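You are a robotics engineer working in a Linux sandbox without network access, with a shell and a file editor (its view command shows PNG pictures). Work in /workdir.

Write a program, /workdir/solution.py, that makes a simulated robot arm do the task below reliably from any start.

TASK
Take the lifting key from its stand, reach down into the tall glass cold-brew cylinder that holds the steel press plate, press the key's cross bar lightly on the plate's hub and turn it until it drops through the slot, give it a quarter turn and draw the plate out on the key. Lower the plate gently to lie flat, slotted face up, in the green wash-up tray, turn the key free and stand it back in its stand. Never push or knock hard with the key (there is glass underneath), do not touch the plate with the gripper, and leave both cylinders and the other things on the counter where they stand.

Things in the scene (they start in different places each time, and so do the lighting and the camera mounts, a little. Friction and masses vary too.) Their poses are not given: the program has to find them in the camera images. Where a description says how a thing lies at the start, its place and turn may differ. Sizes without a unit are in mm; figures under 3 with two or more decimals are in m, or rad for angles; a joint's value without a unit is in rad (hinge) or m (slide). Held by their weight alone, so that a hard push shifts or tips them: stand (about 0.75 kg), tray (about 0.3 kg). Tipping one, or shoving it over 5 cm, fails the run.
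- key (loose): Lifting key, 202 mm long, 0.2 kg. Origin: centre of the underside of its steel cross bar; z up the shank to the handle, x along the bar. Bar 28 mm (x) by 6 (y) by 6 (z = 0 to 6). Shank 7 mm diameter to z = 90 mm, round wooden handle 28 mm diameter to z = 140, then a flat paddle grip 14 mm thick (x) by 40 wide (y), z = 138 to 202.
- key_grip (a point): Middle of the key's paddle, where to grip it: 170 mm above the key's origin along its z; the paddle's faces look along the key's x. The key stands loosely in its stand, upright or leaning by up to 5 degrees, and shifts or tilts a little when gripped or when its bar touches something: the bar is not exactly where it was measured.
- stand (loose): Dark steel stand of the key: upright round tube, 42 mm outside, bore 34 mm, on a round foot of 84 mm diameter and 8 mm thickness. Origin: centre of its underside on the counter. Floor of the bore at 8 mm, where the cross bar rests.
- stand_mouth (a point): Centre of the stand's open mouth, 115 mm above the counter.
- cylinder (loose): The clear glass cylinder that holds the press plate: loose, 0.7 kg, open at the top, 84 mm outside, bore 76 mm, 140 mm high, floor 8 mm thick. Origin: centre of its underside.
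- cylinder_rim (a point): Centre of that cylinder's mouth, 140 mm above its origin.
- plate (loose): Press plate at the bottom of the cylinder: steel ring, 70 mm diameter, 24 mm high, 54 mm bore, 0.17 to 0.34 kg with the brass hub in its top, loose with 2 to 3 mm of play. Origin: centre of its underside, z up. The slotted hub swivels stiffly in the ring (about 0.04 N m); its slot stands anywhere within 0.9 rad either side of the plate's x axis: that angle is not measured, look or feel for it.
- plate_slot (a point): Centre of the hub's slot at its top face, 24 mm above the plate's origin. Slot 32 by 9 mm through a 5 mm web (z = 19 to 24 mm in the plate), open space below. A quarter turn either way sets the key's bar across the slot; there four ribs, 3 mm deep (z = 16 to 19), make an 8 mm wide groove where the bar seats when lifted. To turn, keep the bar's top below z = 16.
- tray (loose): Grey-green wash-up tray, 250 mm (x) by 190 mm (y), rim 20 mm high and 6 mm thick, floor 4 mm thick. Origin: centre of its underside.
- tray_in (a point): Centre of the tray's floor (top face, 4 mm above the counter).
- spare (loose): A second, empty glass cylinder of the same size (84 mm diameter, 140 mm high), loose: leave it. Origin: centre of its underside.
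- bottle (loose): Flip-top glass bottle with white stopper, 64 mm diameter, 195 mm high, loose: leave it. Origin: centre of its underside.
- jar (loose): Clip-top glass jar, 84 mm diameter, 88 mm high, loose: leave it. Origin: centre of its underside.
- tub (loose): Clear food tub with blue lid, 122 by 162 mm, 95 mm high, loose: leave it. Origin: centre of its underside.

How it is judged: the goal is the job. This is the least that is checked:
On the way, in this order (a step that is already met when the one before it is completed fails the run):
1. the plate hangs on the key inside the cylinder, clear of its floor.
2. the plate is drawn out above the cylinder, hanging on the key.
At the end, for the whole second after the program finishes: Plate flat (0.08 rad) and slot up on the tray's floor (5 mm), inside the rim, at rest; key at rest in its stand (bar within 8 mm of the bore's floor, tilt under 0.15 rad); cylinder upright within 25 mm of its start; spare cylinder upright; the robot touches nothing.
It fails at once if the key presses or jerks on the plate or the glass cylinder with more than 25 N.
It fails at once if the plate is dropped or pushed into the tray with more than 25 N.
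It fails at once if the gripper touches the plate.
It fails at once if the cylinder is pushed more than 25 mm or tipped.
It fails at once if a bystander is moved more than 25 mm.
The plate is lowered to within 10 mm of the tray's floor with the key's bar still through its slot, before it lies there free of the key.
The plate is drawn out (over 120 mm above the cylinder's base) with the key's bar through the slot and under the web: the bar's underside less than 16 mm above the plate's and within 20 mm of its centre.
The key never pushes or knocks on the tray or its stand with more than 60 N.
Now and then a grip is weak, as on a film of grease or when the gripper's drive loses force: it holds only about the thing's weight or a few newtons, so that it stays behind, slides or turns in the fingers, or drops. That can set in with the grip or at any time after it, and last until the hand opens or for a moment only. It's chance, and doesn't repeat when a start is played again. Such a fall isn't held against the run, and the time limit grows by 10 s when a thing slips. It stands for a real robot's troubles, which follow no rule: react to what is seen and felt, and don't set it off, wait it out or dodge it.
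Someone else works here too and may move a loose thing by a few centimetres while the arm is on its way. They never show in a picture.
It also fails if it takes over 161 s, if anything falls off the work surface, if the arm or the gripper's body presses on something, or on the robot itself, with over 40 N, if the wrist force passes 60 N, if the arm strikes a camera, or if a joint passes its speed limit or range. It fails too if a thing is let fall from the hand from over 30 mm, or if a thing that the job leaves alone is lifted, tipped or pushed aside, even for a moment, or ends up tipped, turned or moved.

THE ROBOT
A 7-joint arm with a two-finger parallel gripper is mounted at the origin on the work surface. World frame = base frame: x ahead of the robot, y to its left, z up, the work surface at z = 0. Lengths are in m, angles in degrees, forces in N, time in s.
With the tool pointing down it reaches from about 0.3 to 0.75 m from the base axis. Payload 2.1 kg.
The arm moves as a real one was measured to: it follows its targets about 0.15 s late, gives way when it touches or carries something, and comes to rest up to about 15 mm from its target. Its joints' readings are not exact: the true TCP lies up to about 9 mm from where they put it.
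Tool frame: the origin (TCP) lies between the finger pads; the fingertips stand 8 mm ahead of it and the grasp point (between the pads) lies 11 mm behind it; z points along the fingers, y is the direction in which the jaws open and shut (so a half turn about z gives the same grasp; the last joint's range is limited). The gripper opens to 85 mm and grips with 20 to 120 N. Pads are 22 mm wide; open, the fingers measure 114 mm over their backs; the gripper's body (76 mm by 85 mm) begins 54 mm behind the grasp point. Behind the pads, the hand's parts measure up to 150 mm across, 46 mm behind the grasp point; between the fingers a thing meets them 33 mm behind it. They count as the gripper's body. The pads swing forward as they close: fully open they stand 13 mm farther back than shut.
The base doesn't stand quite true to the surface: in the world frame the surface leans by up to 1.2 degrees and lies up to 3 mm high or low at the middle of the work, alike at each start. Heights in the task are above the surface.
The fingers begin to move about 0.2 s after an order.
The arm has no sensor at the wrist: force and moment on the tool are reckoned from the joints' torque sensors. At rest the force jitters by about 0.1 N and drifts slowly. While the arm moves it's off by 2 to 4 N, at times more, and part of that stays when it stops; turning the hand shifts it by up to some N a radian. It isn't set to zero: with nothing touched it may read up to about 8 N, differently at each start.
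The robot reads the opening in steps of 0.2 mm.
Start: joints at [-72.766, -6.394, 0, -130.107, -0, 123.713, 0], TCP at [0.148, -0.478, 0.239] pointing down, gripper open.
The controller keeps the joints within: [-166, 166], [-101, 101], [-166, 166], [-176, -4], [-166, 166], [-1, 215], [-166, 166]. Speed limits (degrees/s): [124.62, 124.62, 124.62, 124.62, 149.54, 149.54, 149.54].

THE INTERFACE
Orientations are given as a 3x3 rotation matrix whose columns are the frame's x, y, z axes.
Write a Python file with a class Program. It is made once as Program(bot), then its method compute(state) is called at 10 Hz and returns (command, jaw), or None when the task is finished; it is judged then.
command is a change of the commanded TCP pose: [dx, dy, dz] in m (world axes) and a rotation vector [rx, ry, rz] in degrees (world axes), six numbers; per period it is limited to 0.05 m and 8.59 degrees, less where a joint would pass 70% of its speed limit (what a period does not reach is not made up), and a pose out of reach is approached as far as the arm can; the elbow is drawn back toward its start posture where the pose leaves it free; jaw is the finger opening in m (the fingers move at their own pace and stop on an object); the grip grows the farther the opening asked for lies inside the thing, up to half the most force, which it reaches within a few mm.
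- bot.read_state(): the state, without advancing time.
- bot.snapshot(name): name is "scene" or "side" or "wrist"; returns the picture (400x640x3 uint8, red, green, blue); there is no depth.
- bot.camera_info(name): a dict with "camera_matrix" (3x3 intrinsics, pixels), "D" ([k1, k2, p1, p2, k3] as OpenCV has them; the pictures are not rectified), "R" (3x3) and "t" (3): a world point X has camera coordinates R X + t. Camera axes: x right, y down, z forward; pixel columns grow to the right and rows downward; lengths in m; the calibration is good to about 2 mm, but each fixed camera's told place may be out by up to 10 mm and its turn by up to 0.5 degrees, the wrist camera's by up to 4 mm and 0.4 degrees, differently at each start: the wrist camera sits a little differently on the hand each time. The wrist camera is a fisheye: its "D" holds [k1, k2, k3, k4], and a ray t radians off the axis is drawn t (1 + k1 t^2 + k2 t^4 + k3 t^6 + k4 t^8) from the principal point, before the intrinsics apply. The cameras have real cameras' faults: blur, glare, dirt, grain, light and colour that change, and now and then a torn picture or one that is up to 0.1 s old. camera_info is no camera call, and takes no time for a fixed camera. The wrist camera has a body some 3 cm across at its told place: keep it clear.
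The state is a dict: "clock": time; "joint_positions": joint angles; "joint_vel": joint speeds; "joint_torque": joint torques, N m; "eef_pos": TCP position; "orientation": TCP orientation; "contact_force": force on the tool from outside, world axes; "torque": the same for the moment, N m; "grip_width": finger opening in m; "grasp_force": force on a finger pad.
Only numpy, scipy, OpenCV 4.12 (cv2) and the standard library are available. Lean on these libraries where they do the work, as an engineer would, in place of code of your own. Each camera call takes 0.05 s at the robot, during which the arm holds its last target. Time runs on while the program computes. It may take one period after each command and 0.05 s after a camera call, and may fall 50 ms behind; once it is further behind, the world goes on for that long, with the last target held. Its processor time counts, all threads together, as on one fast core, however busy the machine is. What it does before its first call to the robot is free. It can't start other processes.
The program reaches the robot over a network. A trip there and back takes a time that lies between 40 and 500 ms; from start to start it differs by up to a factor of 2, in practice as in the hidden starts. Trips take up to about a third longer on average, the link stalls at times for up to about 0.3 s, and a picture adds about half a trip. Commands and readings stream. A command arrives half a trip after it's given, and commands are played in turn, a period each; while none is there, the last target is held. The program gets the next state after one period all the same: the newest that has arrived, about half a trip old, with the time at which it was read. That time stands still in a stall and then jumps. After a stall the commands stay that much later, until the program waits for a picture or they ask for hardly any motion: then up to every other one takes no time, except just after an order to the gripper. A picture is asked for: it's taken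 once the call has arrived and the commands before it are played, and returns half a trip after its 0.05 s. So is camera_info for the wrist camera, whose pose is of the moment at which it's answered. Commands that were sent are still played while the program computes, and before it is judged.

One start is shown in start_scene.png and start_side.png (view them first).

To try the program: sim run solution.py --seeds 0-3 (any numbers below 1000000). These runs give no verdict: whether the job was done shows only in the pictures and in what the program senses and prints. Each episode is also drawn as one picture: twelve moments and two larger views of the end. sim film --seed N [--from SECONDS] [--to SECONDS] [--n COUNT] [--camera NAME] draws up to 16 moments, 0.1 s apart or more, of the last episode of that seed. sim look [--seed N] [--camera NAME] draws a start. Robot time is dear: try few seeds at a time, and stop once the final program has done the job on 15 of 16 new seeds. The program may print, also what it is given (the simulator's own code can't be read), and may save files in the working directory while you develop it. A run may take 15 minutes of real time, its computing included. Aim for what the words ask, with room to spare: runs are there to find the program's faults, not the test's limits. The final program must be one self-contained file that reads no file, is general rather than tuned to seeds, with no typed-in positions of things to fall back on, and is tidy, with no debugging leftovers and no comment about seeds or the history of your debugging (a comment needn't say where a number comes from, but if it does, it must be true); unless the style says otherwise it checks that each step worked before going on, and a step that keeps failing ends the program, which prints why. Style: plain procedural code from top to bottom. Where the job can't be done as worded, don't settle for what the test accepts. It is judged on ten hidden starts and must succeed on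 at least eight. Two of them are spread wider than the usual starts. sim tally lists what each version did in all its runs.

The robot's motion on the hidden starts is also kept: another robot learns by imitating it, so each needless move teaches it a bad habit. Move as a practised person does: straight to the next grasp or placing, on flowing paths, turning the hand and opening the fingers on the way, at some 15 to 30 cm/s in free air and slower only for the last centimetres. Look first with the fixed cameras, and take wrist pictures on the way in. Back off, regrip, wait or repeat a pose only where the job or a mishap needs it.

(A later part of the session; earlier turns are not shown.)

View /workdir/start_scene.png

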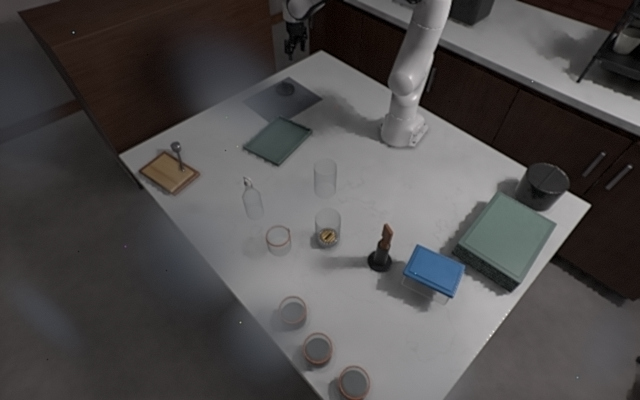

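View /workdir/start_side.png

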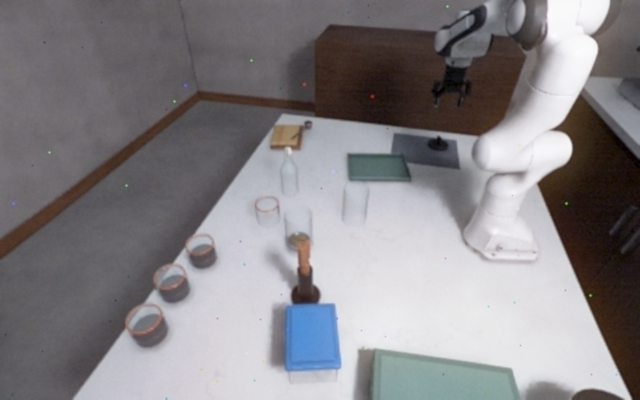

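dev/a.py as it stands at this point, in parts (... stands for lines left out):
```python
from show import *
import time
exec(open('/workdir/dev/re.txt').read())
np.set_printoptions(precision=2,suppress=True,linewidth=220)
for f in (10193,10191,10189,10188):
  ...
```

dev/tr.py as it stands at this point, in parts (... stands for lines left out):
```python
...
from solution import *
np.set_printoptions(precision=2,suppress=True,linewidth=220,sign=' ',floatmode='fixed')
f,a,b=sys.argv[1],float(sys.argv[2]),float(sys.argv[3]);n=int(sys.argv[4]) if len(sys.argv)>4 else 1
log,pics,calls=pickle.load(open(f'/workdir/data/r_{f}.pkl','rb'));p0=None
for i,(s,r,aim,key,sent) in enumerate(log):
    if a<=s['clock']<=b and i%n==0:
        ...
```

View /workdir/pics/part_0_1.png

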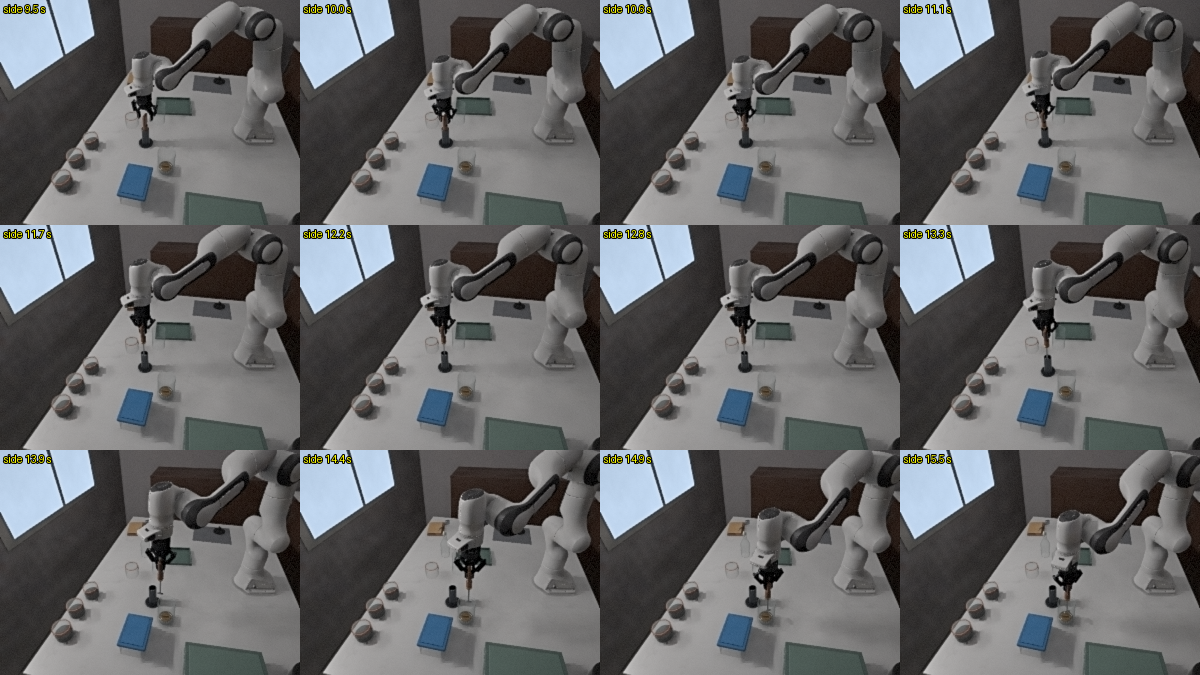

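```bash
cd /workdir; cat > dev/a.py <<'E'
from show import *
import time
exec(open('/workdir/dev/re.txt').read())
np.set_printoptions(precision=2,suppress=True,linewidth=220)
for f,t,c in ((15664,4.4,(.43,-.285)),(10189,4.4,(.43,-.285)),(15661,36.3,(.537,-.27))):
    log=pickle.load(open(f'/workdir/data/r_{f}.pkl','rb'))[0]
    P=np.array([l[0]['eef_pos'] for l in log]);T=np.array([l[0]['clock'] for l in log]);d=np.linalg.norm(P-np.r_[c,0],axis=1);i=np.argmin(abs(T-t));print(f,P[i],d[i-3:i+3]*1e3,d[:i].min())
R={}
for f in (15662,15659,15661,15664):
  for name,v,a,r in views(f):
    if name=='see_shift':
        for n,d in dict(none=[0]*6,down4=[0,0,-.004,0,0,0],down8=[0,0,-.008,0,0,0],up8=[0,0,.008,0,0,0],d20=[0,0,-.02,0,0,0],rot2=[0,.006,0,0,.035,0],rot5=[0,-.015,0,0,-.085,0]).items():
            s,sh=see_shift(v,a[0]+d);R.setdefault(n,[]).append([s*1e3,*sh])
for n,x in R.items():
    x=np.array(x);print(n,np.percentile(x,[0,10,50,90,100],axis=0).T.ravel(),np.mean((x[:,0]>1.6)|(x[:,1]<.5)))
E
OMP_NUM_THREADS=1 python3 dev/a.py; python3 dev/tr.py 15662 45.9 48.1 2
```

```text
15664 [ 0.28 -0.32  0.26] [331.06 321.06 312.52 305.4  297.79 295.06] 0.3125178171266599
10189 [ 0.28 -0.32  0.26] [329.93 320.73 312.19 303.91 300.56 292.41] 0.3121937491635043
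15661 [ 0.54 -0.25  0.2 ] [212.86 209.54 206.58 203.89 199.92 195.92] 0.20657897595538768
none [0.05 0.14 0.36 0.84 1.47 0.52 0.67 0.91 0.99 1.   0.35 0.46 0.69 0.98 1.  ] 0.0
down4 [0.83 1.01 1.56 2.17 2.35 0.54 0.66 0.84 0.95 1.   0.21 0.53 0.76 1.   1.  ] 0.42424242424242425
down8 [0.35 1.12 2.93 3.44 3.83 0.31 0.45 0.65 0.88 0.95 0.31 0.52 0.71 0.96 1.  ] 1.0
up8 [0.47 1.2  2.27 2.98 3.14 0.72 0.8  0.91 0.97 1.   0.24 0.25 0.27 0.35 0.41] 0.7878787878787878
d20 [0.14 0.38 1.28 3.11 4.35 0.19 0.26 0.38 0.53 0.63 0.22 0.24 0.31 0.41 0.5 ] 0.8787878787878788
rot2 [0.34 0.76 1.49 2.14 2.22 0.38 0.5  0.73 0.95 1.   0.25 0.57 0.76 1.   1.  ] 0.48484848484848486
rot5 [0.02 0.26 1.17 2.37 2.97 0.14 0.19 0.28 0.45 0.63 0.04 0.45 0.69 1.   1.  ] 0.9393939393939394
[ -0.02  11.82  13.16 -94.33  -4.08 107.41   8.20] [ 0.63  0.12  0.17 -1.47 -0.01 -0.03]
46.15 aim [-3.96 -2.72 -7.29] cmd [ 1.24 -6.80 -1.86] is [ 0.00  0.00  0.00] [ 0.00  0.00  0.00  0.00  0.00  0.00  0.00] [-5.57]
46.35 aim [-10.85  -7.66 -22.20] cmd [ -5.65 -11.73 -16.78] is [ 0.05  0.04  0.01] [ 0.00 -0.00 -0.00 -0.00  0.00  0.01  0.00] [-5.67]
46.56 aim [-12.23  -8.64 -30.74] cmd [ -7.03 -12.71 -25.32] is [ 0.06 -0.57 -0.25] [ 0.25 -0.01 -0.29 -0.03  0.00  0.04  0.00] [-5.34]
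46.75 aim [-12.31  -8.70 -39.64] cmd [ -5.30 -12.31 -37.94] is [-2.24 -5.45 -5.99] [ 0.60 -0.22 -1.09 -1.09  0.00  0.80 -0.54] [-4.82]
46.96 aim [-12.31  -8.70 -48.58] cmd [ -5.33 -12.41 -46.97] is [ -9.51 -13.16 -22.66] [ 0.89 -0.86 -2.14 -4.27  0.00  3.09 -1.49] [-5.58]
47.12 aim [-12.31  -8.70 -57.51] cmd [ -5.52 -10.28 -55.94] is [-11.72 -14.85 -30.61] [ 1.36 -1.25 -2.79 -5.97  0.00  4.55 -1.75] [-5.28]
47.36 aim [-12.31  -8.70 -59.73] cmd [ -5.42  -8.81 -58.18] is [-13.45 -15.61 -40.47] [ 2.19 -1.29 -3.72 -7.46  0.00  6.02 -1.75] [-3.80]
47.56 aim [-12.31  -8.70 -59.73] cmd [ -5.42  -8.81 -58.18] is [-14.59 -16.36 -48.94] [ 2.85 -1.29 -4.48 -8.70  0.00  7.33 -1.75] [-5.95]
47.77 aim [-12.31  -8.70 -59.73] cmd [ -5.42  -8.81 -58.18] is [-13.31 -15.49 -52.23] [ 3.50 -1.27 -5.06 -9.22  0.00  8.12 -1.75] [ 1.54]
47.95 aim [-11.67  -8.75 -57.72] cmd [-13.18  -6.65 -53.50] is [-12.60 -14.79 -52.30] [ 4.06 -1.27 -5.54 -9.24  0.00  8.25 -1.74] [ 3.18]
```

```bash
cd /workdir; cat > dev/fit4.py <<'E'
import pickle,glob,numpy as np,sys
from kin import *
from scipy.optimize import least_squares
np.set_printoptions(precision=2,suppress=True,linewidth=220,sign=' ',floatmode='fixed')
L=.2724
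q0=np.array([-72.766, -6.394, 0, -130.107, -0, 123.713, 0])
KN=float(sys.argv[1]);W=np.array(eval(sys.argv[2]))
# segments: start from the measured rest state at each picture, compare the change of the bar pose
segs=[]
for f in (15662,15659,15661,15664):
    log,pics,_=pickle.load(open(f'data/r_{f}.pkl','rb'))
    trip=pics[0][3]['clock'];dl=int(round(trip*10+1))
    p0,R0,_=fk(q0,L);dp=p0-log[0][0]['eef_pos'];dR=log[0][0]['orientation'].T@R0
    marks={p[4] for p in pics if p[0]=='pic'}
    q=q0.copy();S=[];last=0
    for i,l in enumerate(log[:-dl-2]):
        p,R=l[4][:3,3]+dp,l[4][:3,:3]@dR
        if i in marks and S: S+=[S[-1][:3]+(None,0)]*4;last=i
        for n in range(2):
            pp,RR,J=fk(q,L);Ji=np.linalg.pinv(J)
            q=q+np.degrees(Ji@np.r_[p-pp,Rot.from_matrix(R@RR.T).as_rotvec()])
            if n==0:q=q+KN*(np.eye(7)-Ji@J)@(W*(q0-q))
        s=log[i+dl][0];ok=not any(i<m<=i+dl for m in marks) and np.abs(s['joint_vel']).max()<8 and s['contact_force'][2]<-1.5 and i>60
        S.append((np.radians(q),J,float(s['grip_width']<.02),np.radians(s['joint_positions']) if ok else None,s['clock']))
    segs.append(S)
def sim(X,show=None):
    X=np.atleast_2d(X);B=len(X);out=[]
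    f=X[:,:7];b=X[:,7:14];kx=X[:,14]*100;kr=X[:,15]*10;kq=np.array([40,30,50,25,35,25,10.])*X[:,16:23]
    for n,S in enumerate(segs):
        q=np.tile(np.radians(q0),(B,1));fr=np.zeros((B,7))
        for qd,J,held,tgt,t in S:
            V=J[:3].T@J[:3];Wm=J[3:].T@J[3:]
            K=kx[:,None,None]*V+kr[:,None,None]*Wm+kq[:,:,None]*np.eye(7)
            A=K+(37*X[:,24,None,None]*V+2*X[:,25,None,None]*Wm+(np.array([4,6,5,5,3,2,1.])*X[:,26:33])[:,:,None]*np.eye(7))/.1
            r=np.einsum('bij,bj->bi',K,qd-q)-b-held*1.96*J[2]-X[:,23:24]*J[2]
            Ai=np.linalg.inv(A);d=np.einsum('bij,bj->bi',Ai,r-fr)
            for it in range(8):
                for j in range(7):
                    m=np.clip(fr[:,j]+d[:,j]/Ai[:,j,j],-f[:,j],f[:,j]);d-=Ai[:,:,j]*(m-fr[:,j])[:,None];fr[:,j]=m
            q=q+d
            if tgt is not None:
                e=(q-tgt)@J.T;e[:,:3]+=np.cross(e[:,3:],[0,0,-.16])
                out.append(np.c_[e*[1e3,1e3,200,100,100,50],np.degrees(q-tgt)[:,2]*.5])
                if show==n and 24<t<31:print(t,out[-1][0])
    return np.hstack(out)
x0=np.r_[1.3,.86,.5,.62,1.1,1.06,.29,.3,-.67,-.4,.79,0,.2,-.07,5,.8,np.ones(7),0,np.ones(9)]
sg=np.r_[np.ones(14)*.2,.5,.2,np.ones(7)*.02,1,np.ones(9)*.15]
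def fun(x): return np.r_[sim(x)[0],(x-x0)/sg]
def jac(x):
    R=sim(np.vstack([x,x+np.eye(len(x))*.03]));return np.vstack([((R[1:]-R[0])/.03).T,np.diag(1/sg)])
r=least_squares(fun,x0,jac,loss='soft_l1',f_scale=.7,max_nfev=10);x=r.x
print(KN,W,r.cost,'f',x[:7],'b',x[7:14],'k',x[14:24],'d',x[24:]);E=sim(x)[0].reshape(-1,7);print(len(E),np.percentile(np.abs(E),[50,90],axis=0))
E
export OMP_NUM_THREADS=1; python3 dev/fit4.py .065 0,0,1,0,0,0,0 & python3 dev/fit4.py .05 0,0,1,0,0,0,0 & python3 dev/fit4.py .05 0,1,1,1,1,1,0 & python3 dev/fit4.py .05 0,0,1,0,1,0,0 & wait
```

```text
0.05 [ 0  0  1  0  0  0  0] 1564.1326805108524 f [ 0.48  0.91  0.09  0.07  1.12  1.19  0.31] b [ 0.06 -0.52 -0.31  0.32  0.03  0.15 -0.05] k [ 3.34  0.97  1.13  1.00  1.01  0.18  1.01  1.00  0.99 -0.55] d [ 2.24  1.39  0.05  2.41  1.54  0.31  1.11  4.68  2.65]
744 [[ 0.80  1.01  0.35  0.40  0.31  0.21  0.51]
 [ 2.46  2.89  1.15  0.82  0.79  0.88  1.54]]
0.065 [ 0  0  1  0  0  0  0] 1408.145346690761 f [ 0.68  1.25  0.36  0.21  1.04  1.30  0.31] b [-0.02 -1.11 -0.42  0.80 -0.03  0.25 -0.04] k [ 4.93  1.16  1.13  1.04  1.20  0.37  0.97  1.08  1.00 -0.66] d [ 3.72  1.64  0.80  2.46  3.70 -0.30  0.98  6.37  2.45]
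744 [[ 0.87  0.98  0.35  0.25  0.29  0.19  0.21]
 [ 2.57  2.53  1.17  0.69  0.75  0.91  0.66]]
0.05 [ 0  1  1  1  1  1  0] 1440.4138432061666 f [ 0.65  0.84  0.32  0.06  0.94  1.11  0.32] b [ 0.20 -0.45 -0.40  0.22  0.00  0.12 -0.04] k [ 2.86  0.84  1.53  1.02  1.03  0.09  0.87  0.97  1.07 -0.65] d [ 1.97  1.13  1.18  2.34  1.46  0.04  1.03  4.52  2.54]
744 [[ 0.77  0.73  0.36  0.29  0.29  0.22  0.38]
 [ 2.48  2.60  1.18  0.76  0.71  0.97  1.17]]
0.05 [ 0  0  1  0  1  0  0] 1461.3101369938627 f [ 0.48  0.72  0.26  0.05  1.03  1.11  0.31] b [ 0.10 -0.40 -0.34  0.18  0.03  0.10 -0.04] k [ 2.57  0.68  1.10  0.93  1.01  0.04  1.01  1.00  1.05 -0.76] d [ 1.77  0.93  0.48  2.47  1.50  0.06  1.03  4.50  2.57]
744 [[ 0.75  0.85  0.37  0.31  0.29  0.23  0.36]
 [ 2.59  2.67  1.21  0.76  0.76  0.94  1.27]]
```

```bash
cd /workdir; python3 - <<'E'
s=open('solution.py').read()
def rep(a,b):
    global s
    assert s.count(a)==1,(s.count(a),a)
    s=s.replace(a,b)
def cut(a,b,new):
    global s
    i=s.index(a);j=s.index(b,i);s=s[:i]+new+s[j:]
cut("class Slipped","# ---",'''class Mishap(Exception):
    """A step went wrong; the job takes up again from how things stand."""


''')
rep("SLOT_AREA = np.array([[[x, y, 0] for x in range(-14, 15, 2) for y in (-2, 0, 2)]]) / 1000",
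    "SLOT_LINES = np.array([[[x, y, 0] for x in range(-15, 16)] for y in (-8, -2, 2, 8)]) / 1000    # beside and in the slot")
cut("    x[3] = turns[np.argmax","    x, shares = fit(view.cam, model, x, [0.005",'''    x[3] = max(turns, key=lambda p: sample(view.yellow, project(view.cam, place(SLOT_LINES, p))).sum(axis=1) @ [1, -1, -1, 1])[3]
''')
rep("def see_empty_stand",'''def see_key_on_plate(view, hub):
    """Pose of a key left standing or leaning on the hub or through its slot, and whether it matches the picture."""
    def model(key):
        return [(PADDLE, key, view.warm, [(HANDLE, key)] + view.covers), (HANDLE, key, view.warm, [(PADDLE, key)] + view.covers),
                (SHANK, key, view.colour, [(HANDLE, key), (PADDLE, key), (ring(0.005, 0, HUB_TOP), key)])]

    found = []
    for foot in (hub[:3], hub[:3] - HUB_TOP * UP):
        key = pose(foot, foot[2])
        for radius in (0.14, 0.03, 0.015):
            key, score = best_match(view.cam, view.wood, [PADDLE, HANDLE], key, radius, HALF_TURN)
            middle = place(0.17 * UP, key)
            ray = middle + view.cam["R"].T @ view.cam["t"]
            spots = middle + np.linspace(-0.03, 0.12, 76)[:, None] * ray / np.linalg.norm(ray)
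            spot = spots[np.argmax(np.linalg.norm(spots - foot, axis=1) < 0.17)]
            key = pose(foot, foot[2], key[3], Rot.align_vectors([spot - foot], [UP])[0].as_rotvec()[:2])
        key, shares = fit(view.cam, model, key, [0.006, 0.006, 0.002, 0.3, 0.1, 0.1], (7, 5, 3, 2))
        found.append((shares.mean(), key, score > 0.3 and shares[0] > 0.5))
    return max(found, key=lambda f: f[0])[1:]


def see_empty_stand''')
cut("def see_shift","# ---",'''def see_key_unmoved(view, key):
    """Whether the handle and the paddle still show where the key's pose in the hand puts them."""
    x, shares = fit(view.hand_cam, lambda x: held_model(view, key + np.r_[x, 0, 0, 0, 0], False), [0, 0], [0.003, 0.003], (3, 2))
    return np.linalg.norm(x) < 0.0017 and shares[0] > 0.52 and shares[1] > 0.33


''')
rep("FRICTION = np.array([0.2, 0.86, 0.2,","FRICTION = np.array([0.0, 0.86, 0.0,")
rep("[0.006, 0.006, 0.005, 0.04]","[0.010, 0.010, 0.006, 0.04]")
rep("jaw=0.06, holding=False, key=np.zeros(6),","jaw=OPEN, holding=False, weak=False, key=np.zeros(6),\n        calm=state[\"contact_force\"][2],")
rep("FAST = 0.28\n","FAST = 0.28\nOPEN = 0.075\n")
rep('''        raise Slipped("the key has left the fingers")''','''        arm.holding = False
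        raise Mishap("the key has left the fingers")
    arm.weak |= arm.holding and arm.state["grasp_force"] < 15''')
rep('''Stops and returns False if the vertical force passes guard."""''','''A push or pull of more than guard ends it."""''')
rep('''    resting = arm.state["contact_force"][2]\n''','''    low, high = sorted([arm.calm, arm.state["contact_force"][2]])\n''')
cut('''        if abs(arm.state["contact_force"][2] - resting)''',"def settle",'''        if not low - guard < arm.state["contact_force"][2] < high + guard:
            yield from give_way(arm)
            raise Mishap("something is in the way")


def give_way(arm):
    """Take the aim back to where the arm was held up."""
    stopped = where(arm)
    for aim in np.linspace(arm.aim, stopped, 3)[1:]:
        yield from step(arm, aim)
    yield from settle(arm)


''')
cut("def home_in","def picture",'''def wait_for(arm, done, seconds, free=False):
    """Stay at the aim, under feedback, until done(measured pose) holds. Returns whether it did."""
    for _ in range(round(10 * (seconds + arm.trip))):
        if done(where(arm)):
            return True
        yield from step(arm, arm.aim, free)
    return False


def home_in(arm, direction, tolerance):
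    """Wait until the bar has come to the aim's height and yaw, and to within tolerance along a level direction."""
    def there(here):
        miss = np.abs(here - arm.aim)
        return abs((here - arm.aim)[:2] @ direction) < tolerance and miss[2] < 0.001 + tolerance and miss[3] < 0.025

    yield from wait_for(arm, there, 2.5, free=True)


def feel_down(arm, target, speed, firm):
    """Go down to target, and on in small steps, until the bar is held up by more than firm. Returns its height."""
    for _ in range(6):
        yield from glide(arm, (target, speed))
        yield from settle(arm)
        note(arm, "feel", where(arm) - arm.aim, arm.state["contact_force"][2] - arm.calm)
        if where(arm)[2] - arm.aim[2] > firm:
            return where(arm)[2]
        target = target - [0, 0, 0.004, 0, 0, 0]
    raise Mishap("the bar finds nothing to rest on")


def open_hand(arm, width):
    arm.holding, arm.weak, arm.jaw = False, False, width
    for _ in range(25):
        if arm.state["grip_width"] > 0.028:
            break
        yield from hold(arm, 1)
    arm.key = np.zeros(6)
    anchor(arm)


def close_hand(arm, key):
    """Grip the key, which stands at the given pose."""
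    arm.jaw = 0.0
    for _ in range(22):
        yield from hold(arm, 1)
        if arm.state["grasp_force"] > 30 or arm.state["grip_width"] < 0.009:
            break
    note(arm, "grip", where(arm) - key, arm.state["grip_width"], arm.state["grasp_force"])
    if not (0.009 < arm.state["grip_width"] < 0.018 and arm.state["grasp_force"] > 30):
        raise Mishap("no firm grip on the paddle")
    arm.key, arm.holding, arm.measured = pose([0, 0], key[2] - where(arm)[2]), True, False
    anchor(arm)


''')
rep("holding=False, weak=False,","holding=False, weak=False, measured=False,")
rep("def picture(arm, parts=(BAR, SHANK, HANDLE)):\n","def picture(arm):\n")
cut("    key = pose_of(hand @ matrix(arm.key), 0)","def easy_yaw",'''    return view


def measure_key(arm, view, with_bar):
    """Bring the key's pose in the hand up to date; a key that has moved there marks the grip as weak."""
    if arm.measured and see_key_unmoved(view, arm.key):
        return True
    key, match = see_key_in_hand(view, arm.key, with_bar, [0], np.arange(-12, 13) / 1000)
    note(arm, "in hand", key, match)
    moved = np.linalg.norm(place(0.09 * UP, key) - place(0.09 * UP, arm.key))
    if arm.measured and moved < 0.0025 and match > 0.5:
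        return True
    if match < 0.72 or moved > 0.009:
        slid = see_key_in_hand(view, arm.key, with_bar, np.arange(-36, 13, 6) / 1000, np.arange(-30, 31, 2) / 1000)
        note(arm, "slid?", *slid)
        if slid[1] > match + 0.08:
            key, match = slid
            arm.weak = True
    if match < 0.55:
        return False
    arm.weak |= arm.measured
    arm.key, arm.measured = key, True
    return True


def look(arm, what, see, *args, bar_shows=True):
    """Take wrist pictures until see(view, *args) finds its thing. Returns the view and what was found."""
    for _ in range(3):
        view = yield from picture(arm)
        if arm.holding and not measure_key(arm, view, bar_shows):
            continue
        key = pose_of(view.hand @ matrix(arm.key), 0)
        view.covers = [(GRIPPER, pose_of(view.hand, 0))]
        view.covers += [(part, key) for part in [SHANK, HANDLE] + [BAR] * bar_shows if arm.holding]
        *found, seen = see(view, *args)
        note(arm, what, *found, seen, "err", where(arm) - arm.aim)
        if seen:
            arm.state = arm.bot.read_state()
            return view, *found
    raise Mishap(f"cannot make out {what}")


def resume(arm):
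    """After a picture taken free of contact, get ready to move on."""
    yield from settle(arm, played=True)
    anchor(arm)
    arm.calm = arm.state["contact_force"][2]


''')
rep('''def carry_pose(xy, yaw):''','''def within_turn(yaw, xy, room):
    return np.clip(yaw, easy_yaw(xy) - room, easy_yaw(xy) + room)


def carry_pose(xy, yaw):''')
cut("def survey","class Program",'''def survey(bot):
    for _ in range(3):
        site, scores = see_site(fixed_views(bot))
        if np.all(scores > [0.3, 0.15, 0.4]):
            site.key_at, site.through, site.washed, site.way = "stand", False, False, 1
            return site
    raise Failed("the fixed cameras do not show the stand, the plate and the tray")


def take_key_from_stand(arm, site):
    yaw = nearest(site.key_yaw, easy_yaw(site.stand))
    if distance(arm.aim, site.stand) > 0.1:
        middle = (arm.aim + pose(site.stand, 0.15, yaw)) / 2
        middle[:2] *= max(1, 0.42 / np.hypot(*middle[:2]))
        yield from glide(arm, (middle, FAST), (pose(site.stand, 0.075, yaw), FAST), blend=0.25)
    else:
        yield from glide(arm, (pose(arm.aim, 0.075, arm.aim[3]), 0.2), (pose(site.stand, 0.075, yaw), 0.2), blend=0.01)
    _, site.stand, key = yield from look(arm, "the key in its stand", see_key_in_stand, site.stand)
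    yield from resume(arm)
    site.hub[4:] = site.stand[4:]
    site.key_yaw = key[3] = nearest(key[3], arm.aim[3])
    yield from glide(arm, (above(key, 0.055, key[3]), 0.15), (above(key, 0.0015, key[3]), 0.1), blend=0.012)
    yield from close_hand(arm, key)


def take_key_from_plate(arm, site):
    """Pick up a key that slipped out of the fingers and was left on the plate."""
    yaw = within_turn(arm.aim[3], site.hub, 1.6)
    over = pose(site.hub[:2] + 0.03 * along(yaw + QUARTER), 0.11, yaw)
    yield from glide(arm, (pose(arm.aim, max(arm.aim[2], 0.11), arm.aim[3]), 0.2), (over, FAST), blend=0.02)
    _, key = yield from look(arm, "the key on the plate", see_key_on_plate, site.hub)
    yield from resume(arm)
    if np.hypot(*key[4:]) > 0.9:
        raise Failed("the key has fallen over")
    key[3] = nearest(key[3], easy_yaw(key) + 0.3 * np.sign(yaw - easy_yaw(key)))
    yield from glide(arm, (above(key, 0.08, key[3]), 0.2), (above(key, 0.0015, key[3]), 0.08), blend=0.015)
    yield from close_hand(arm, key)
    site.through = key[2] < site.hub[2] - HUB_TOP / 2
    yield from glide(arm, (pose(site.hub, key[2] + (0.003 if site.through else 0.02), key[3], site.hub[4:]), 0.05))


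def take_key(arm, site):
    yield from open_hand(arm, OPEN)
    if site.key_at == "stand":
        yield from take_key_from_stand(arm, site)
    else:
        yield from take_key_from_plate(arm, site)


def way_up(arm, site):
    """Legs that take the key straight up, out of whatever it is in, to carrying height."""
    yaw = arm.aim[3]
    legs = []
    if distance(arm.aim, site.stand) < 0.025 and arm.aim[2] < MOUTH:
        legs = [(above(site.stand, height, yaw), speed) for height, speed in ((0.05, 0.1), (0.135, 0.2)) if height > arm.aim[2]]
    elif arm.aim[2] < 0.15:
        legs = [(pose(above(arm.aim, 0.1 - arm.aim[2], yaw), 0.16, yaw, arm.aim[4:]), 0.18)]
    return legs + [(carry_pose(legs[-1][0] if legs else arm.aim, yaw), FAST)]


def go_to_cylinder(arm, site):
    """Stop above the rim, a little to one side so that the bar shows against a plain background."""
    yaw = within_turn(arm.aim[3], site.hub, 2.2)
    over = site.hub[:2] + 0.012 * along(yaw + QUARTER)
    yield from glide(arm, *way_up(arm, site), (pose(over, 0.195, yaw, site.hub[4:]), FAST), blend=0.05)
    site.key_at = "plate"
    _, site.hub = yield from look(arm, "the hub", see_hub, site.hub, 0.08, 0.01, QUARTER)
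    # The pads centre the key, so what is seen of an offset across them is the camera's own.
    site.hub[:2] -= arm.key[0] * along(yaw)
    arm.mount = arm.mount @ matrix(pose([arm.key[0], 0], 0))
    arm.key[0] = 0
    yield from resume(arm)


def plan_turns(arm, site):
    """The slot's yaw and the way to turn that need the least turning and keep the last joint in range."""
    def effort(option):
        slot, way = option
        first, last = slot - ASKEW * way, slot + QUARTER * way
        easy = easy_yaw(site.hub)
        return abs(first - arm.aim[3]) + 0.3 * abs(last - easy) + 10 * (max(abs(first - easy), abs(last - easy)) > 2.2)

    return min([(nearest(site.hub[3], arm.aim[3]) + k * np.pi, way) for k in (-1, 0, 1) for way in (-1, 1)], key=effort)


def insert_key(arm, site):
    """Set the bar on the hub, askew to the slot, and turn it under light pressure until it drops."""
    site.hub[3], site.way = plan_turns(arm, site)
    askew = site.hub[3] - ASKEW * site.way
    yield from glide(arm, (above(site.hub, 0.125, arm.aim[3] + (askew - arm.aim[3]) / 4), 0.2),
                     (above(site.hub, 0.03, askew), 0.2), blend=0.02)
    view, hub = yield from look(arm, "the hub", see_hub, site.hub, 0.04, 0.003)
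    yield from resume(arm)
    lean = arm.aim[4:]
    if distance(hub, arm.aim) > 0.01:
        yield from glide(arm, (above(hub, 0.02, askew), 0.08))
    top = yield from feel_down(arm, pose(hub, hub[2] - 0.003, askew, lean), 0.035, 0.002)
    site.hub, _ = see_hub(view, pose(hub, top, hub[3], hub[4:]), 0.01)
    depth = min(arm.aim[2], top - 0.0045)
    for beside, past in ((0, 0), (0, 0.05), (0.001, -0.05), (-0.001, 0.05)):
        hub = site.hub
        yield from glide(arm, (pose(hub[:2] + beside * along(hub[3] + QUARTER), depth, hub[3] + past * site.way, lean), 0.07))
        site.through = yield from wait_for(arm, lambda here: here[2] < top - 0.0018, 1.5)
        note(arm, "dropped", site.through, where(arm) - arm.aim, arm.state["contact_force"][2] - arm.calm)
        if site.through:
            return
        before = arm.key
        _, site.hub = yield from look(arm, "the hub", see_hub, hub, 0.01)
        if arm.key is not before:
            anchor(arm)
            raise Mishap("the key has shifted in the fingers")
    raise Mishap("the bar does not drop through the slot")


def turn_under_web(arm, site, yaw):
    """Turn the bar just clear of the floor below the web, then look where the hub has got to."""
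    hub, lean = site.hub, arm.aim[4:]
    floor = hub[2] - HUB_TOP
    yield from glide(arm, (pose(hub, floor + 0.002, arm.aim[3], lean), 0.04), (pose(hub, floor + 0.004, yaw, lean), 0.22),
                     blend=0.002, free=True)
    _, site.hub = yield from look(arm, "the slot", see_hub, hub, 0.03, 0.0001, QUARTER, bar_shows=False)
    yield from resume(arm)
    miss = site.hub - arm.aim; note(arm, "miss along/across", miss[:2] @ along(site.hub[3]) * 1000, miss[:2] @ along(site.hub[3] + QUARTER) * 1000, np.degrees(miss[3]))


def next_yaw(arm, site, yaw):
    """The yaw, give or take half turns, that comes next in the way of turning and that the last joint can reach."""
    yaw = nearest(yaw, arm.aim[3] + 0.5 * site.way)
    return nearest(yaw, easy_yaw(site.hub)) if abs(yaw - easy_yaw(site.hub)) > 2.5 else yaw


def regrip(arm, site):
    """Stand the key in the slot, where it cannot fall, and take a fresh grip."""
    print("The grip is weak: taking a fresh one.")
    hub = site.hub
    floor = hub[2] - HUB_TOP
    yield from glide(arm, (pose(hub, floor + 0.005, arm.aim[3], hub[4:]), 0.04))
    site.way = np.sign(easy_yaw(hub) - arm.aim[3])
    yaw = next_yaw(arm, site, hub[3])
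    yield from glide(arm, (pose(hub, floor + 0.004, yaw, hub[4:]), 0.22))
    floor = yield from feel_down(arm, pose(hub, floor - 0.003, yaw, hub[4:]), 0.03, 0.002)
    key = where(arm)
    site.hub[2] = floor + HUB_TOP
    yield from open_hand(arm, 0.045)
    yield from glide(arm, (above(key, 0.0015, key[3]), 0.08))
    yield from close_hand(arm, key)
    site.way = np.sign(easy_yaw(hub) - arm.aim[3])


def see_plate_lifted(view, hub, bar):
    """The hub's pose after a lift of the bar, at whatever height it is between resting and hanging."""
    resting, seen = see_hub(view, hub, 0.03, 0.01)
    if seen and abs(resting[2] - hub[2]) < 0.006:
        return "resting", resting, True
    hanging, seen = see_hub(view, np.r_[place(HANG * UP, bar), hub[3], bar[4:]], 0.03)
    return "seated" if seen and abs((hanging - above(bar, HANG, 0))[:2] @ along(hub[3])) < 0.0025 else "askew", hanging, True


def look_at_lift(arm, site, bar_shows):
    _, state, hub = yield from look(arm, "the plate", lambda view: see_plate_lifted(view, site.hub, where(arm)), bar_shows=bar_shows)
    return state, hub


def hook_plate(arm, site):
    """Give the key a quarter turn and raise the bar into the groove until the plate hangs on it."""
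    bias = 0.0
    for _ in range(5):
        if arm.weak:
            yield from regrip(arm, site)
        yield from turn_under_web(arm, site, next_yaw(arm, site, site.hub[3] + QUARTER))
        if arm.weak:
            continue
        hub, lean = site.hub, arm.aim[4:]
        floor, yaw = hub[2] - HUB_TOP, nearest(hub[3] + QUARTER, arm.aim[3])
        spot = place(-0.008 * UP, hub)[:2] + bias * along(hub[3])
        yield from glide(arm, (pose(spot, floor + 0.0065, yaw, lean), 0.02), (pose(spot, floor + 0.0085, yaw, lean), 0.006),
                         blend=0.001, free=True)
        yield from home_in(arm, along(hub[3]), 0.0004)
        note(arm, "homed", where(arm) - arm.aim)
        yield from glide(arm, (pose(spot, floor + 0.0135, yaw, lean), 0.007), (pose(spot, floor + 0.035, yaw, lean), 0.05), blend=0.001)
        state, lifted = yield from look_at_lift(arm, site, False)
        note(arm, "in key frame", np.r_[(np.linalg.inv(matrix(where(arm))) @ matrix(lifted))[:3, 3], 0, 0, 0])
        if state == "seated" and not arm.weak:
            yield from resume(arm)
            return
        if arm.weak:
            anchor(arm)
        elif state == "resting":
            site.through = False
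            raise Mishap("the bar has come out of the slot")
        else:
            # A plate that rides on the ribs slides away to the side on which its groove lies.
            bias += 0.0006 * np.sign((lifted - where(arm))[:2] @ along(hub[3]))
    raise Failed("the bar does not seat in the groove")


def lay_plate(arm, site):
    """Draw the plate out, carry it to the tray and lower it until the bar feels the tray's floor."""
    counter = site.hub[2] - HUB_TOP - BORE_FLOOR
    yaw = within_turn(arm.aim[3], site.tray, 1.6)
    yield from glide(arm, *way_up(arm, site), (carry_pose(site.tray, yaw), FAST),
                     (pose(site.tray, counter + 0.065, yaw, site.hub[4:]), FAST), blend=0.045)
    view, site.tray = yield from look(arm, "the tray", see_tray, pose(site.tray, counter, site.tray[3]), bar_shows=False)
    hanging, seen = see_hub(view, above(where(arm), HANG, yaw + QUARTER), 0.03)
    note(arm, "hanging", hanging - where(arm), seen)
    yield from resume(arm)
    spot = arm.aim if distance(arm.aim, site.tray) < 0.012 else site.tray
    floor, lean = (site.tray[2] + counter) / 2 + TRAY_FLOOR, arm.aim[4:]
    site.hub, site.washed = pose(spot, floor + HUB_TOP, yaw + QUARTER, site.hub[4:]), True
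    floor = yield from feel_down(arm, pose(spot, floor - 0.007, yaw, lean), 0.035, 0.0045, via=[(pose(spot, floor + 0.035, yaw, lean), 0.12)])
    add_weight(arm, -PLATE_WEIGHT)
    site.hub[:3] = where(arm)[:3] + HUB_TOP * UP


def free_key(arm, site):
    """Turn the bar back into line with the slot and lift it out."""
    site.way = np.sign(easy_yaw(site.hub) - arm.aim[3])
    for _ in range(4):
        if arm.weak:
            yield from regrip(arm, site)
        yield from turn_under_web(arm, site, next_yaw(arm, site, site.hub[3]))
        if arm.weak:
            continue
        hub, lean = site.hub, arm.aim[4:]
        floor, yaw = hub[2] - HUB_TOP, nearest(hub[3], arm.aim[3])
        yield from glide(arm, (pose(hub, floor + 0.006, yaw, lean), 0.025), (pose(hub, floor + 0.009, yaw, lean), 0.01),
                         blend=0.001, free=True)
        yield from home_in(arm, along(hub[3]), 0.001)
        note(arm, "homed", where(arm) - arm.aim)
        yield from glide(arm, (pose(hub, floor + 0.016, yaw, lean), 0.015), (pose(hub, floor + 0.04, yaw, lean), 0.06), blend=0.001)
        state, left = yield from look_at_lift(arm, site, True)
        if arm.weak:
            anchor(arm)
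        if state == "resting" and where(arm)[2] > hub[2]:
            site.through = False
            if distance(left, site.tray) > 0.06:
                raise Failed("the plate does not lie within the tray")
            yield from resume(arm)
            return
    raise Failed("the bar does not come free of the plate")


def return_key(arm, site):
    """The bar goes in pointing away from the base: the arm holds its course best in that direction."""
    yaw = nearest(easy_yaw(site.stand) + QUARTER, within_turn(arm.aim[3], site.stand, 3))
    aside = 0.02 * along(yaw + QUARTER)
    over = pose(site.stand[:2] + aside, site.stand[2] + 0.17, yaw, site.stand[4:])
    legs = way_up(arm, site)
    if distance(arm.aim, site.stand) > 0.05:
        legs.append((carry_pose(over, yaw), FAST))
    else:
        legs.pop()
    yield from glide(arm, *legs, (over, FAST), blend=0.06)
    site.key_at, site.key_yaw = "stand", yaw
    _, stand = yield from look(arm, "the stand", see_empty_stand, site.stand)
    yield from resume(arm)
    site.stand, lean = stand, arm.aim[4:]
    mouth = place(MOUTH * UP, stand)
    yield from glide(arm, (pose(mouth, mouth[2] + 0.03, yaw, lean), 0.12), (pose(mouth, mouth[2] - 0.009, yaw, lean), 0.04), blend=0.01)
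    inside = yield from wait_for(arm, lambda here: here[2] < mouth[2] - 0.004, 0.8)
    note(arm, "mouth", inside, where(arm) - arm.aim, arm.state["contact_force"][2] - arm.calm)
    if not inside:
        raise Mishap("the bar has met the stand's rim")
    yield from glide(arm, (above(stand, BORE_FLOOR + 0.028, yaw), 0.1), (above(stand, BORE_FLOOR - 0.002, yaw), 0.03), blend=0.005, guard=8)
    down = yield from wait_for(arm, lambda here: here[2] < stand[2] + BORE_FLOOR + 0.005, 0.8)
    note(arm, "floor", down, where(arm) - arm.aim, arm.state["contact_force"][2] - arm.calm)
    if not down:
        raise Mishap("the handle has met the stand's rim")
    yield from open_hand(arm, 0.06)
    yield from glide(arm, (above(arm.aim, 0.07, yaw), 0.2))
    _, stand, key = yield from look(arm, "the key in its stand", see_key_in_stand, stand)


def job(bot):
    arm = start_arm(bot)
    try:
        site = survey(bot)
        for _ in range(7):
            try:
                if not arm.holding:
                    yield from take_key(arm, site)
                if not site.washed:
                    if not site.through:
                        yield from go_to_cylinder(arm, site)
                        yield from insert_key(arm, site)
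                    yield from hook_plate(arm, site)
                    yield from lay_plate(arm, site)
                if site.through:
                    yield from free_key(arm, site)
                yield from return_key(arm, site)
                print("Done.")
                return
            except Mishap as mishap:
                last = mishap
                print(f"At {arm.state['clock']:.1f} s: {mishap}.")
        raise Failed(f"too many mishaps, the last: {last}")
    except Failed as reason:
        print(f"Stopped: {reason}.")


''')
rep("def feel_down(arm, target, speed, firm):","def feel_down(arm, target, speed, firm, via=()):")
rep("""        yield from glide(arm, (target, speed))
        yield from settle(arm)
        note""","""        yield from glide(arm, *via, (target, speed), blend=0.005)
        yield from settle(arm)
        note""")
rep("target = target - [0, 0, 0.004, 0, 0, 0]","target, via = target - [0, 0, 0.004, 0, 0, 0], ()")
rep("TRAY_FLOOR = 0.004\n","TRAY_FLOOR = 0.004\nPLATE_WEIGHT = 2.5      # N, the middle of its range\nASKEW = 0.35            # the bar lands this far turned from the slot\n")
rep("    miss = site.hub - arm.aim; note(","    note(")
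rep('miss[:2] @ along(site.hub[3]) * 1000, miss[:2] @ along(site.hub[3] + QUARTER) * 1000, np.degrees(miss[3]))','(site.hub - arm.aim)[:2] @ along(site.hub[3]) * 1000, (site.hub - arm.aim)[:2] @ along(site.hub[3] + QUARTER) * 1000, np.degrees(site.hub - arm.aim)[3])')
cut("def note(","def survey","")
open('dev/src.py','w').write(s)
r=open('dev/rec.py').read()
r=r.replace("if n.startswith('see_')","if n.startswith('see_') and n!='see_plate_lifted'")
r+='''
def note(arm, *what):
    print("%.1f" % arm.state["clock"], *[(w * 1000).round(1) if isinstance(w, np.ndarray) and len(w) == 6 else round(float(w),3) if isinstance(w,(float,np.floating)) else w for w in what])
'''
open('dev/rec.py','w').write(r)
E
cat > dev/go.sh <<'E'
cd /workdir; grep -v '^ *note(' dev/src.py > solution.py; cat dev/src.py dev/rec.py $2 > dev/traced.py; sim run dev/traced.py --seeds $1 | grep -v 'drawn, pic' | tee -a dev/runs.log
E
bash dev/go.sh 4-7
```

```text
seed 4: ran (102.82 s, 3.24 s of it while the program computed)
  peaks (forces smoothed over 0.04 s; joint_speed as a share of its limit): {'wrist_N': 19.29, 'joint_speed': 0.56}
  printed:
    /workdir/data/r_21259.pkl
    8.6 the key in its stand [675.5  78.   -1.7   0.   -8.8 -39.4] [674.4  72.9   6.3 412.3 -50.3 -35.4] True err [-1.2  2.9 -1.4 -1.4 16.4  7.9]
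    12.0 grip [ -1.1  -0.4  -1.5 -15.5  -4.   -0.5] 0.013 58.159
    15.5 in hand [ 1.   9.5  0.9  0.  22.5 -1.6] 0.936
    15.5 the hub [  511.4    62.4    20.3 -1062.4    -8.8   -39.4] True err [ -9.7   7.7   0.6  -6.6 -25.8   2.4]
    19.0 the hub [  507.8    66.2    23.3 -1079.7    -8.8   -39.4] True err [ 1.7  0.8 -2.1  0.4  4.8  3.2]
    20.9 feel [ 1.2 -2.1  4.5 -2.7  1.3 -0.9] 4.774
    22.6 dropped True [-0.4  0.8  2.4 33.2  1.9 -4.1] -0.105
    26.2 the slot [  507.2    64.9    24.8 -1020.7    -8.8   -39.4] True err [-1.5 -0.2  0.8 -3.5  2.8  6.4]
    26.4 miss along/across 1.318 0.628 93.215
    28.0 homed [ 1.1  0.8 -1.3  0.9  0.3 -1.6]
    30.5 the plate seated [  506.5    65.     45.9 -1015.6    -2.7   -29.8] True err [-1.  -0.7 -0.9  8.2 -1.4  0. ]
    30.6 in key frame [-0.8 -0.5 11.   0.   0.   0. ]
    35.7 the tray [ 535.7 -424.9   -4.9    2.1    0.     0. ] True err [-1.   5.1 -2.1 15.6 -0.4 -5.8]
    35.8 hanging [  -0.5    1.3   11.  1564.7    0.     0. ] True
    38.5 feel [ 6.   0.8  4.6 -9.  12.8 -9.1] 8.012
    41.8 the slot [  536.8  -421.2    19.5 -1035.1    -8.8   -39.4] True err [ 0.   1.1 -0.5 -1.7 21.4 -6.4]
    42.0 miss along/across -4.038 -3.226 -1.211
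    44.6 homed [-0.1 -1.1  1.9 -3.  -8.9  7.9]
    46.8 the plate resting [  534.8  -423.2    17.7 -1042.7    -8.8   -39.4] True err [ -1.8   0.2   1.1  -7.6 -13.9   8.3]
    51.9 the stand [674.9  74.4  -0.5   0.   -9.7 -37.6] True err [-3.6  5.2 -2.9  5.9  6.4  1.8]
    54.7 mouth False [ -0.4  -3.1   5.9  -2.2 -16.5  -1.3] 5.953
    At 54.7 s: the bar has met the stand's rim.
    56.6 the stand [674.4  77.4  -0.8   0.    0.8 -30.9] True err [  0.    0.5   4.4   4.7 -12.   -4.9]
    58.8 mouth True [-0.5  0.3  0.4  0.1 -2.   8.6] 3.616
    61.8 floor False [-0.4  0.6 16.1 -0.9 -2.7  6.8] 22.741
    At 61.8 s: the handle has met the stand's rim.
    64.5 the stand [679.1  77.3  -0.6   0.    0.4 -32.7] True err [ 0.  -1.2 -1.6  1.2 -0.6  3.5]
    66.7 mouth True [ 0.1 -0.5  1.8  0.2 -3.8  7. ] -0.783
    69.7 floor False [ 0.1  0.5 16.  -0.4 -1.9  4. ] 19.617
    At 69.7 s: the handle has met the stand's rim.
    72.3 the stand [682.7  77.1  -0.5   0.    0.5 -34.5] True err [-0.9 -0.6  0.5 -1.4  0.5  1.7]
    74.4 mouth True [-0.2 -0.6  3.2 -0.  -3.7  5.7] -2.093
    77.4 floor False [-0.1  0.4 16.   0.1 -1.9  5.5] 16.865
    At 77.4 s: the handle has met the stand's rim.
    80.1 the stand [686.9  76.8  -0.5   0.    0.1 -34.5] True err [-0.6  0.1 -0.1 -1.2  0.9  2.3]
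    82.2 mouth True [-0.  -0.6  2.3 -0.1 -3.9  5.8] 1.394
    85.2 floor False [-0.2  0.3 16.1 -0.2 -1.4  5.6] 19.319
    At 85.2 s: the handle has met the stand's rim.
    88.0 the stand [691.   76.1  -0.5   0.   -1.  -35.3] True err [-1.   0.9  0.1 -0.3  1.4  2.2]
    90.1 mouth True [-0.4 -0.8  2.7 -0.2 -4.   5.7] -2.056
    93.1 floor False [-0.   0.7 16.  -0.5 -0.4  5.2] 19.675
    At 93.1 s: the handle has met the stand's rim.
    95.8 the stand [694.3  75.5  -0.2   0.   -1.6 -34.3] True err [-1.6  0.   0.3  0.5  1.9  2.1]
    98.0 mouth True [-0.3 -0.6  3.  -0.4 -3.7  5.2] 0.921
    101.0 floor False [-0.3  0.4 15.9  0.1 -0.4  6.4] 20.517
    At 101.0 s: the handle has met the stand's rim.
    Stopped: too many mishaps, the last: the handle has met the stand's rim.
seed 5: ran (58.99 s, 2.29 s of it while the program computed)
  peaks (forces smoothed over 0.04 s; joint_speed as a share of its limit): {'wrist_N': 11.9, 'joint_speed': 0.42}
  printed:
    /workdir/data/r_21256.pkl
    7.8 the key in its stand [463.6 214.7  -3.4   0.    5.2 -36.3] [ 460.6  211.7    4.6 2675.1  -11.4  -18.7] True err [-1.3  2.1 -2.5 -6.1 14.4  5.2]
    10.7 grip [ 0.1 -1.4  0.1  0.5 -3.1  4.7] 0.013 52.98
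    14.1 in hand [-1.2  5.2 -0.5  0.   2.3 -0.9] 0.832
    14.1 the hub [431.2  83.8  22.  -51.3   5.2 -36.3] True err [-8.7 11.6  0.8 -4.7 -2.7 -1.8]
    17.2 the hub [430.   86.1  23.8 -21.1   5.2 -36.3] True err [ 0.1 -2.1 -2.4 -2.2 -2.9  7.9]
    19.1 feel [  1.2  -2.6   5.5   8.  -10.1  -4.2] 4.243
    21.5 dropped True [ -1.3   0.7   3.6   1.7 -18.3  -2.4] -0.321
    25.0 the slot [425.9  87.   26.3 -80.1   5.2 -36.3] True err [  1.3  -0.5  -0.6   0.4 -21.6   1.7]
    25.1 miss along/across -5.626 1.706 86.347
    26.8 homed [-0.3 -0.8 -1.2 -3.7 -0.5 -8.8]
    29.2 the plate seated [424.7  88.7  47.8 -49.1  -6.7 -26.8] True err [-1.7  2.1 -0.5 -3.2 12.6 -0.1]
    29.4 in key frame [ 0.5  0.6 11.   0.   0.   0. ]
    33.7 the tray [ 456.1 -211.8   -0.8  268.8    0.     0. ] True err [ -5.5  -1.3  -0.1  17.1 -11.3 -10.6]
    33.9 hanging [  -0.8   -0.5   11.  1643.2    0.     0. ] True
    36.5 feel [ 4.5 -1.8  3.5 -2.5 -0.2  7.5] 9.227
    37.5 feel [ 4.6 -1.9  7.3 -1.6  0.2  6.4] 17.543
    40.9 the slot [ 459.8 -212.    21.   -16.8    5.2  -36.3] True err [-2.7  0.8 -3.7  1.6  3.4 14. ]
    41.1 miss along/across 1.788 0.958 183.747
    42.8 homed [ 0.9  0.1 -1.4  1.8  1.2  1.6]
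    45.0 in hand [ 0.1  5.6 -1.7  0.   0.1  5. ] 0.785
    45.0 the plate resting [ 459.5 -213.2   20.   -24.7    5.2  -36.3] True err [-0.3  0.7  3.3  2.8  3.4  1. ]
    49.7 the stand [471.6 216.6  -3.5   0.   -6.  -37.9] True err [-9.   4.1 -3.2  9.4 13.6  0. ]
    51.9 mouth True [ 0.4 -0.7  1.2 -5.1 -2.5  8.8] 1.221
    54.3 floor True [-0.1  0.2  4.3 -1.2 -1.  10.2] 5.085
    57.2 the key in its stand [470.3 218.3  -2.5   0.  -20.2 -35.7] [ 465.2  212.8    5.5 3252.7  -72.4   -2.7] True err [ 5.4 -0.4  3.4  3.5 -6.6 -6.9]
    Done.
seed 6: ran (85.08 s, 4.3 s of it while the program computed)
  peaks (forces smoothed over 0.04 s; joint_speed as a share of its limit): {'wrist_N': 6.6, 'joint_speed': 0.42}
  printed:
    /workdir/data/r_21258.pkl
    8.6 the key in its stand [496.8 355.1   2.6   0.  -14.9 -46.1] [497.  353.2  10.6  22.8 -29.  -52.4] True err [ 4.1  5.3 -3.1 -3.6 22.6 -7.6]
    11.2 grip [ -5.1  -5.5  -0.2  -3.2 -13.4  16. ] 0.013 58.256
    15.3 in hand [ -0.5   5.3  -1.3   0.  -19.3  -7. ] 0.865
    15.3 the hub [620.4  62.3  25.9 832.8 -14.9 -46.1] True err [-13.3   2.2   0.8   8.6 -18.6 -10.5]
    20.0 the hub [  621.3    59.7    26.7 -2334.    -14.9   -46.1] True err [-0.8  1.1 -3.4  1.4 -7.4 13.1]
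    22.2 feel [-0.   1.3  6.4 -3.4  5.7 -1. ] 4.604
    24.8 dropped True [-0.6  0.3  4.1 -2.3 20.1  4.8] -2.384
    28.3 the slot [  620.5    64.7    30.1 -2323.    -14.9   -46.1] True err [ 1.5  1.9 -1.4 -1.5 29.3  6.3]
    28.6 miss along/across 0.078 -2.729 -89.132
    32.0 homed [  0.2  -1.6   1.   11.1 -13.5  -6.9]
    34.5 in hand [  0.    0.7  -2.5   0.  -25.5  -6. ] 0.627
    34.5 slid? [ -0.    0.8  -7.3   0.  -35.8  -0.9] 0.765
    34.5 the plate askew [  620.7    66.6    42.2 -2267.    -19.7   -24.5] True err [ -4.9  -4.1  -9.9  -3.9 -26.7   2.2]
    35.3 in key frame [-0.4  7.8 11.   0.   0.   0. ]
    The grip is weak: taking a fresh one.
    39.0 feel [ 2.1  0.   5.6 -6.  -3.3 -4.7] 6.86
    41.2 grip [ 1.3  0.2  3.1 -1.7 -2.4 -0.1] 0.013 53.316
    44.4 in hand [  0.3  -0.5  -3.4   0.  -21.5  -2.8] 0.663
    44.4 slid? [  0.6  -0.5   0.8   0.   -7.4 -10.7] 0.673
    44.4 the slot [  616.9    68.5    32.7 -2398.6   -14.9   -46.1] True err [-1.4  2.3 -2.4 -6.5 24.2 10. ]
    45.5 miss along/across 0.631 -2.588 -93.967
    49.5 homed [ -1.6  -0.7   1.2  -6.9 -10.3  -8.9]
    52.0 the plate seated [  619.3    68.7    49.9 -2358.1   -10.2   -46.2] True err [  4.9  -0.   -4.8  21.8 -13.8  -5.2]
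    52.1 in key frame [-1.8 -1.5 11.1  0.   0.   0. ]
    57.0 the tray [ 583.1 -348.3    6.6 2876.5    0.     0. ] True err [-1.7  3.8 -2.  10.1 -0.7 -2.1]
    57.1 hanging [  -3.2    0.5   11.  1537.9    0.     0. ] True
    59.9 feel [ 2.3  2.7  1.9 -3.  12.9 -3.4] 0.591
    61.0 feel [ 1.6  1.2  4.5 -3.6 15.1 -6.1] 2.794
    61.8 feel [ 1.5  1.1  8.3 -1.6 15.6 -6.3] 5.135
    65.1 the slot [ 582.9 -347.5   25.   765.9  -14.9  -46.1] True err [-0.  -3.1 -1.9  8.  -8.   0.1]
    65.3 miss along/across 0.771 3.162 179.618
    67.8 homed [ 1.2 -0.4  1.  -7.4 16.8 -2.6]
    70.1 the plate resting [ 581.7 -347.8   21.2  792.   -14.9  -46.1] True err [-3.3  3.6  1.2  6.9 19.4 -3.3]
    75.6 the stand [502.3 355.1   3.    0.   -6.8 -43. ] True err [ -6.7  -3.1  -4.6 -28.9  -5.4   3. ]
    78.0 mouth True [ 0.5 -1.9  2.6 -4.1 -3.2  4. ] 1.509
    80.4 floor True [ -0.6  -0.3   5.3   9.8 -15.1  -2. ] 2.657
    83.3 the key in its stand [500.8 357.6   7.7   0.  -21.5 -46.2] [499.5 352.9  15.7 413.8 -68.6 -46.8] True err [ 4.8 -0.1  6.6  0.1 -8.2 -7.3]
    Done.
seed 7: ran (68.68 s, 2.34 s of it while the program computed)
  peaks (forces smoothed over 0.04 s; joint_speed as a share of its limit): {'wrist_N': 10.89, 'joint_speed': 0.45}
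  printed:
    /workdir/data/r_21261.pkl
    7.5 the key in its stand [523.3 162.   -1.4   0.   -3.4 -33.6] [ 521.2  159.6    6.6 2584.4  -27.9  -23.1] True err [ 1.1  3.2 -3.1 -6.2 16.9 -2.5]
    10.2 grip [-1.8 -1.9 -0.2  0.5 -5.7  9.1] 0.013 58.265
    13.7 in hand [ 0.   9.1  0.   0.  28.   6.1] 0.904
    13.7 the hub [ 591.9   42.8   27.1 1389.9   -3.4  -33.6] True err [ -3.1   9.7   0.1  -4.5 -24.3  -1.9]
    16.7 the hub [  590.2    44.1    27.7 -1768.6    -3.4   -33.6] True err [ 2.  -1.7 -0.5  0.1 -2.8 -0.6]
    18.7 feel [ 0.7  0.8  6.3  0.2  0.4 -1.5] 6.209
    21.2 dropped True [-2.3 -0.9  2.7  0.1  0.6 -5.2] 2.121
    24.7 the slot [  585.5    43.1    30.9 -1703.8    -3.4   -33.6] True err [-1.9  0.2 -0.2 -0.4  1.7  9.4]
    24.9 miss along/across 1.418 -1.599 93.676
    28.1 homed [0.5 0.2 1.  6.9 6.4 0.9]
    30.5 the plate askew [  582.5    41.3    51.3 -1773.8     6.7   -27.3] True err [ -2.2   1.   -1.6 -14.9  11.2  -2.4]
    30.6 in key frame [ 0.3  2.8 11.   0.   0.   0. ]
    32.8 the slot [  583.6    44.     30.9 -1586.5    -3.4   -33.6] True err [-0.5 -0.1  1.9  5.7 11.3 -6.6]
    33.0 miss along/across -0.994 -1.382 96.392
    35.8 homed [ 1.5  0.3 -0.4 18.6  1.7  3.8]
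    38.3 the plate seated [  582.2    44.2    53.4 -1625.6     9.6   -27.2] True err [ -1.9   0.2   0.5 -26.3   2.9   4.2]
    38.4 in key frame [-0.5 -0.8 11.   0.   0.   0. ]
    43.0 the tray [ 442.2 -299.3   -2.7   29.1    0.     0. ] True err [ -7.6  -1.5   0.2  23.4 -13.1  -6.3]
    43.1 hanging [   0.6    0.4   11.  1595.2    0.     0. ] True
    45.9 feel [ 3.2 -1.5  2.6 -5.8 -0.   6.8] 7.093
    46.8 feel [ 3.3 -1.5  6.5 -7.2  1.4  5.7] 8.291
    50.2 in hand [ 0.3 12.2  0.5  0.  59.4  3. ] 0.654
    50.2 the slot [  444.4  -297.6    21.6 -1606.5    -3.4   -33.6] True err [-0.   1.2 -3.9 -0.   8.2  3.2]
    50.6 miss along/across -1.866 -1.214 0.32
    51.9 homed [ 1.1 -0.5 -1.9 -0.6 -0.  -1.4]
    54.1 the plate resting [  444.9  -298.8    18.5 -1616.9    -3.4   -33.6] True err [-0.5  1.3  2.5 -0.3  2.7 -1.9]
    59.0 the stand [531.8 155.1  -0.6   0.   -8.7 -38.5] True err [-9.8  2.8 -3.6 14.2  7.3  2.5]
    61.4 mouth True [ -1.   -0.6   3.  -15.5  -2.6   7.8] 0.797
    63.8 floor True [-0.5  0.2  6.6 14.4 -1.8 11.9] 2.016
    67.0 the key in its stand [530.6 157.4  -0.7   0.  -30.8 -35.3] [532.5 155.5   7.3 292.2 -55.  -55.9] True err [  5.2  -1.8   3.8   3.2 -10.   -5.5]
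    Done.
4 run
```

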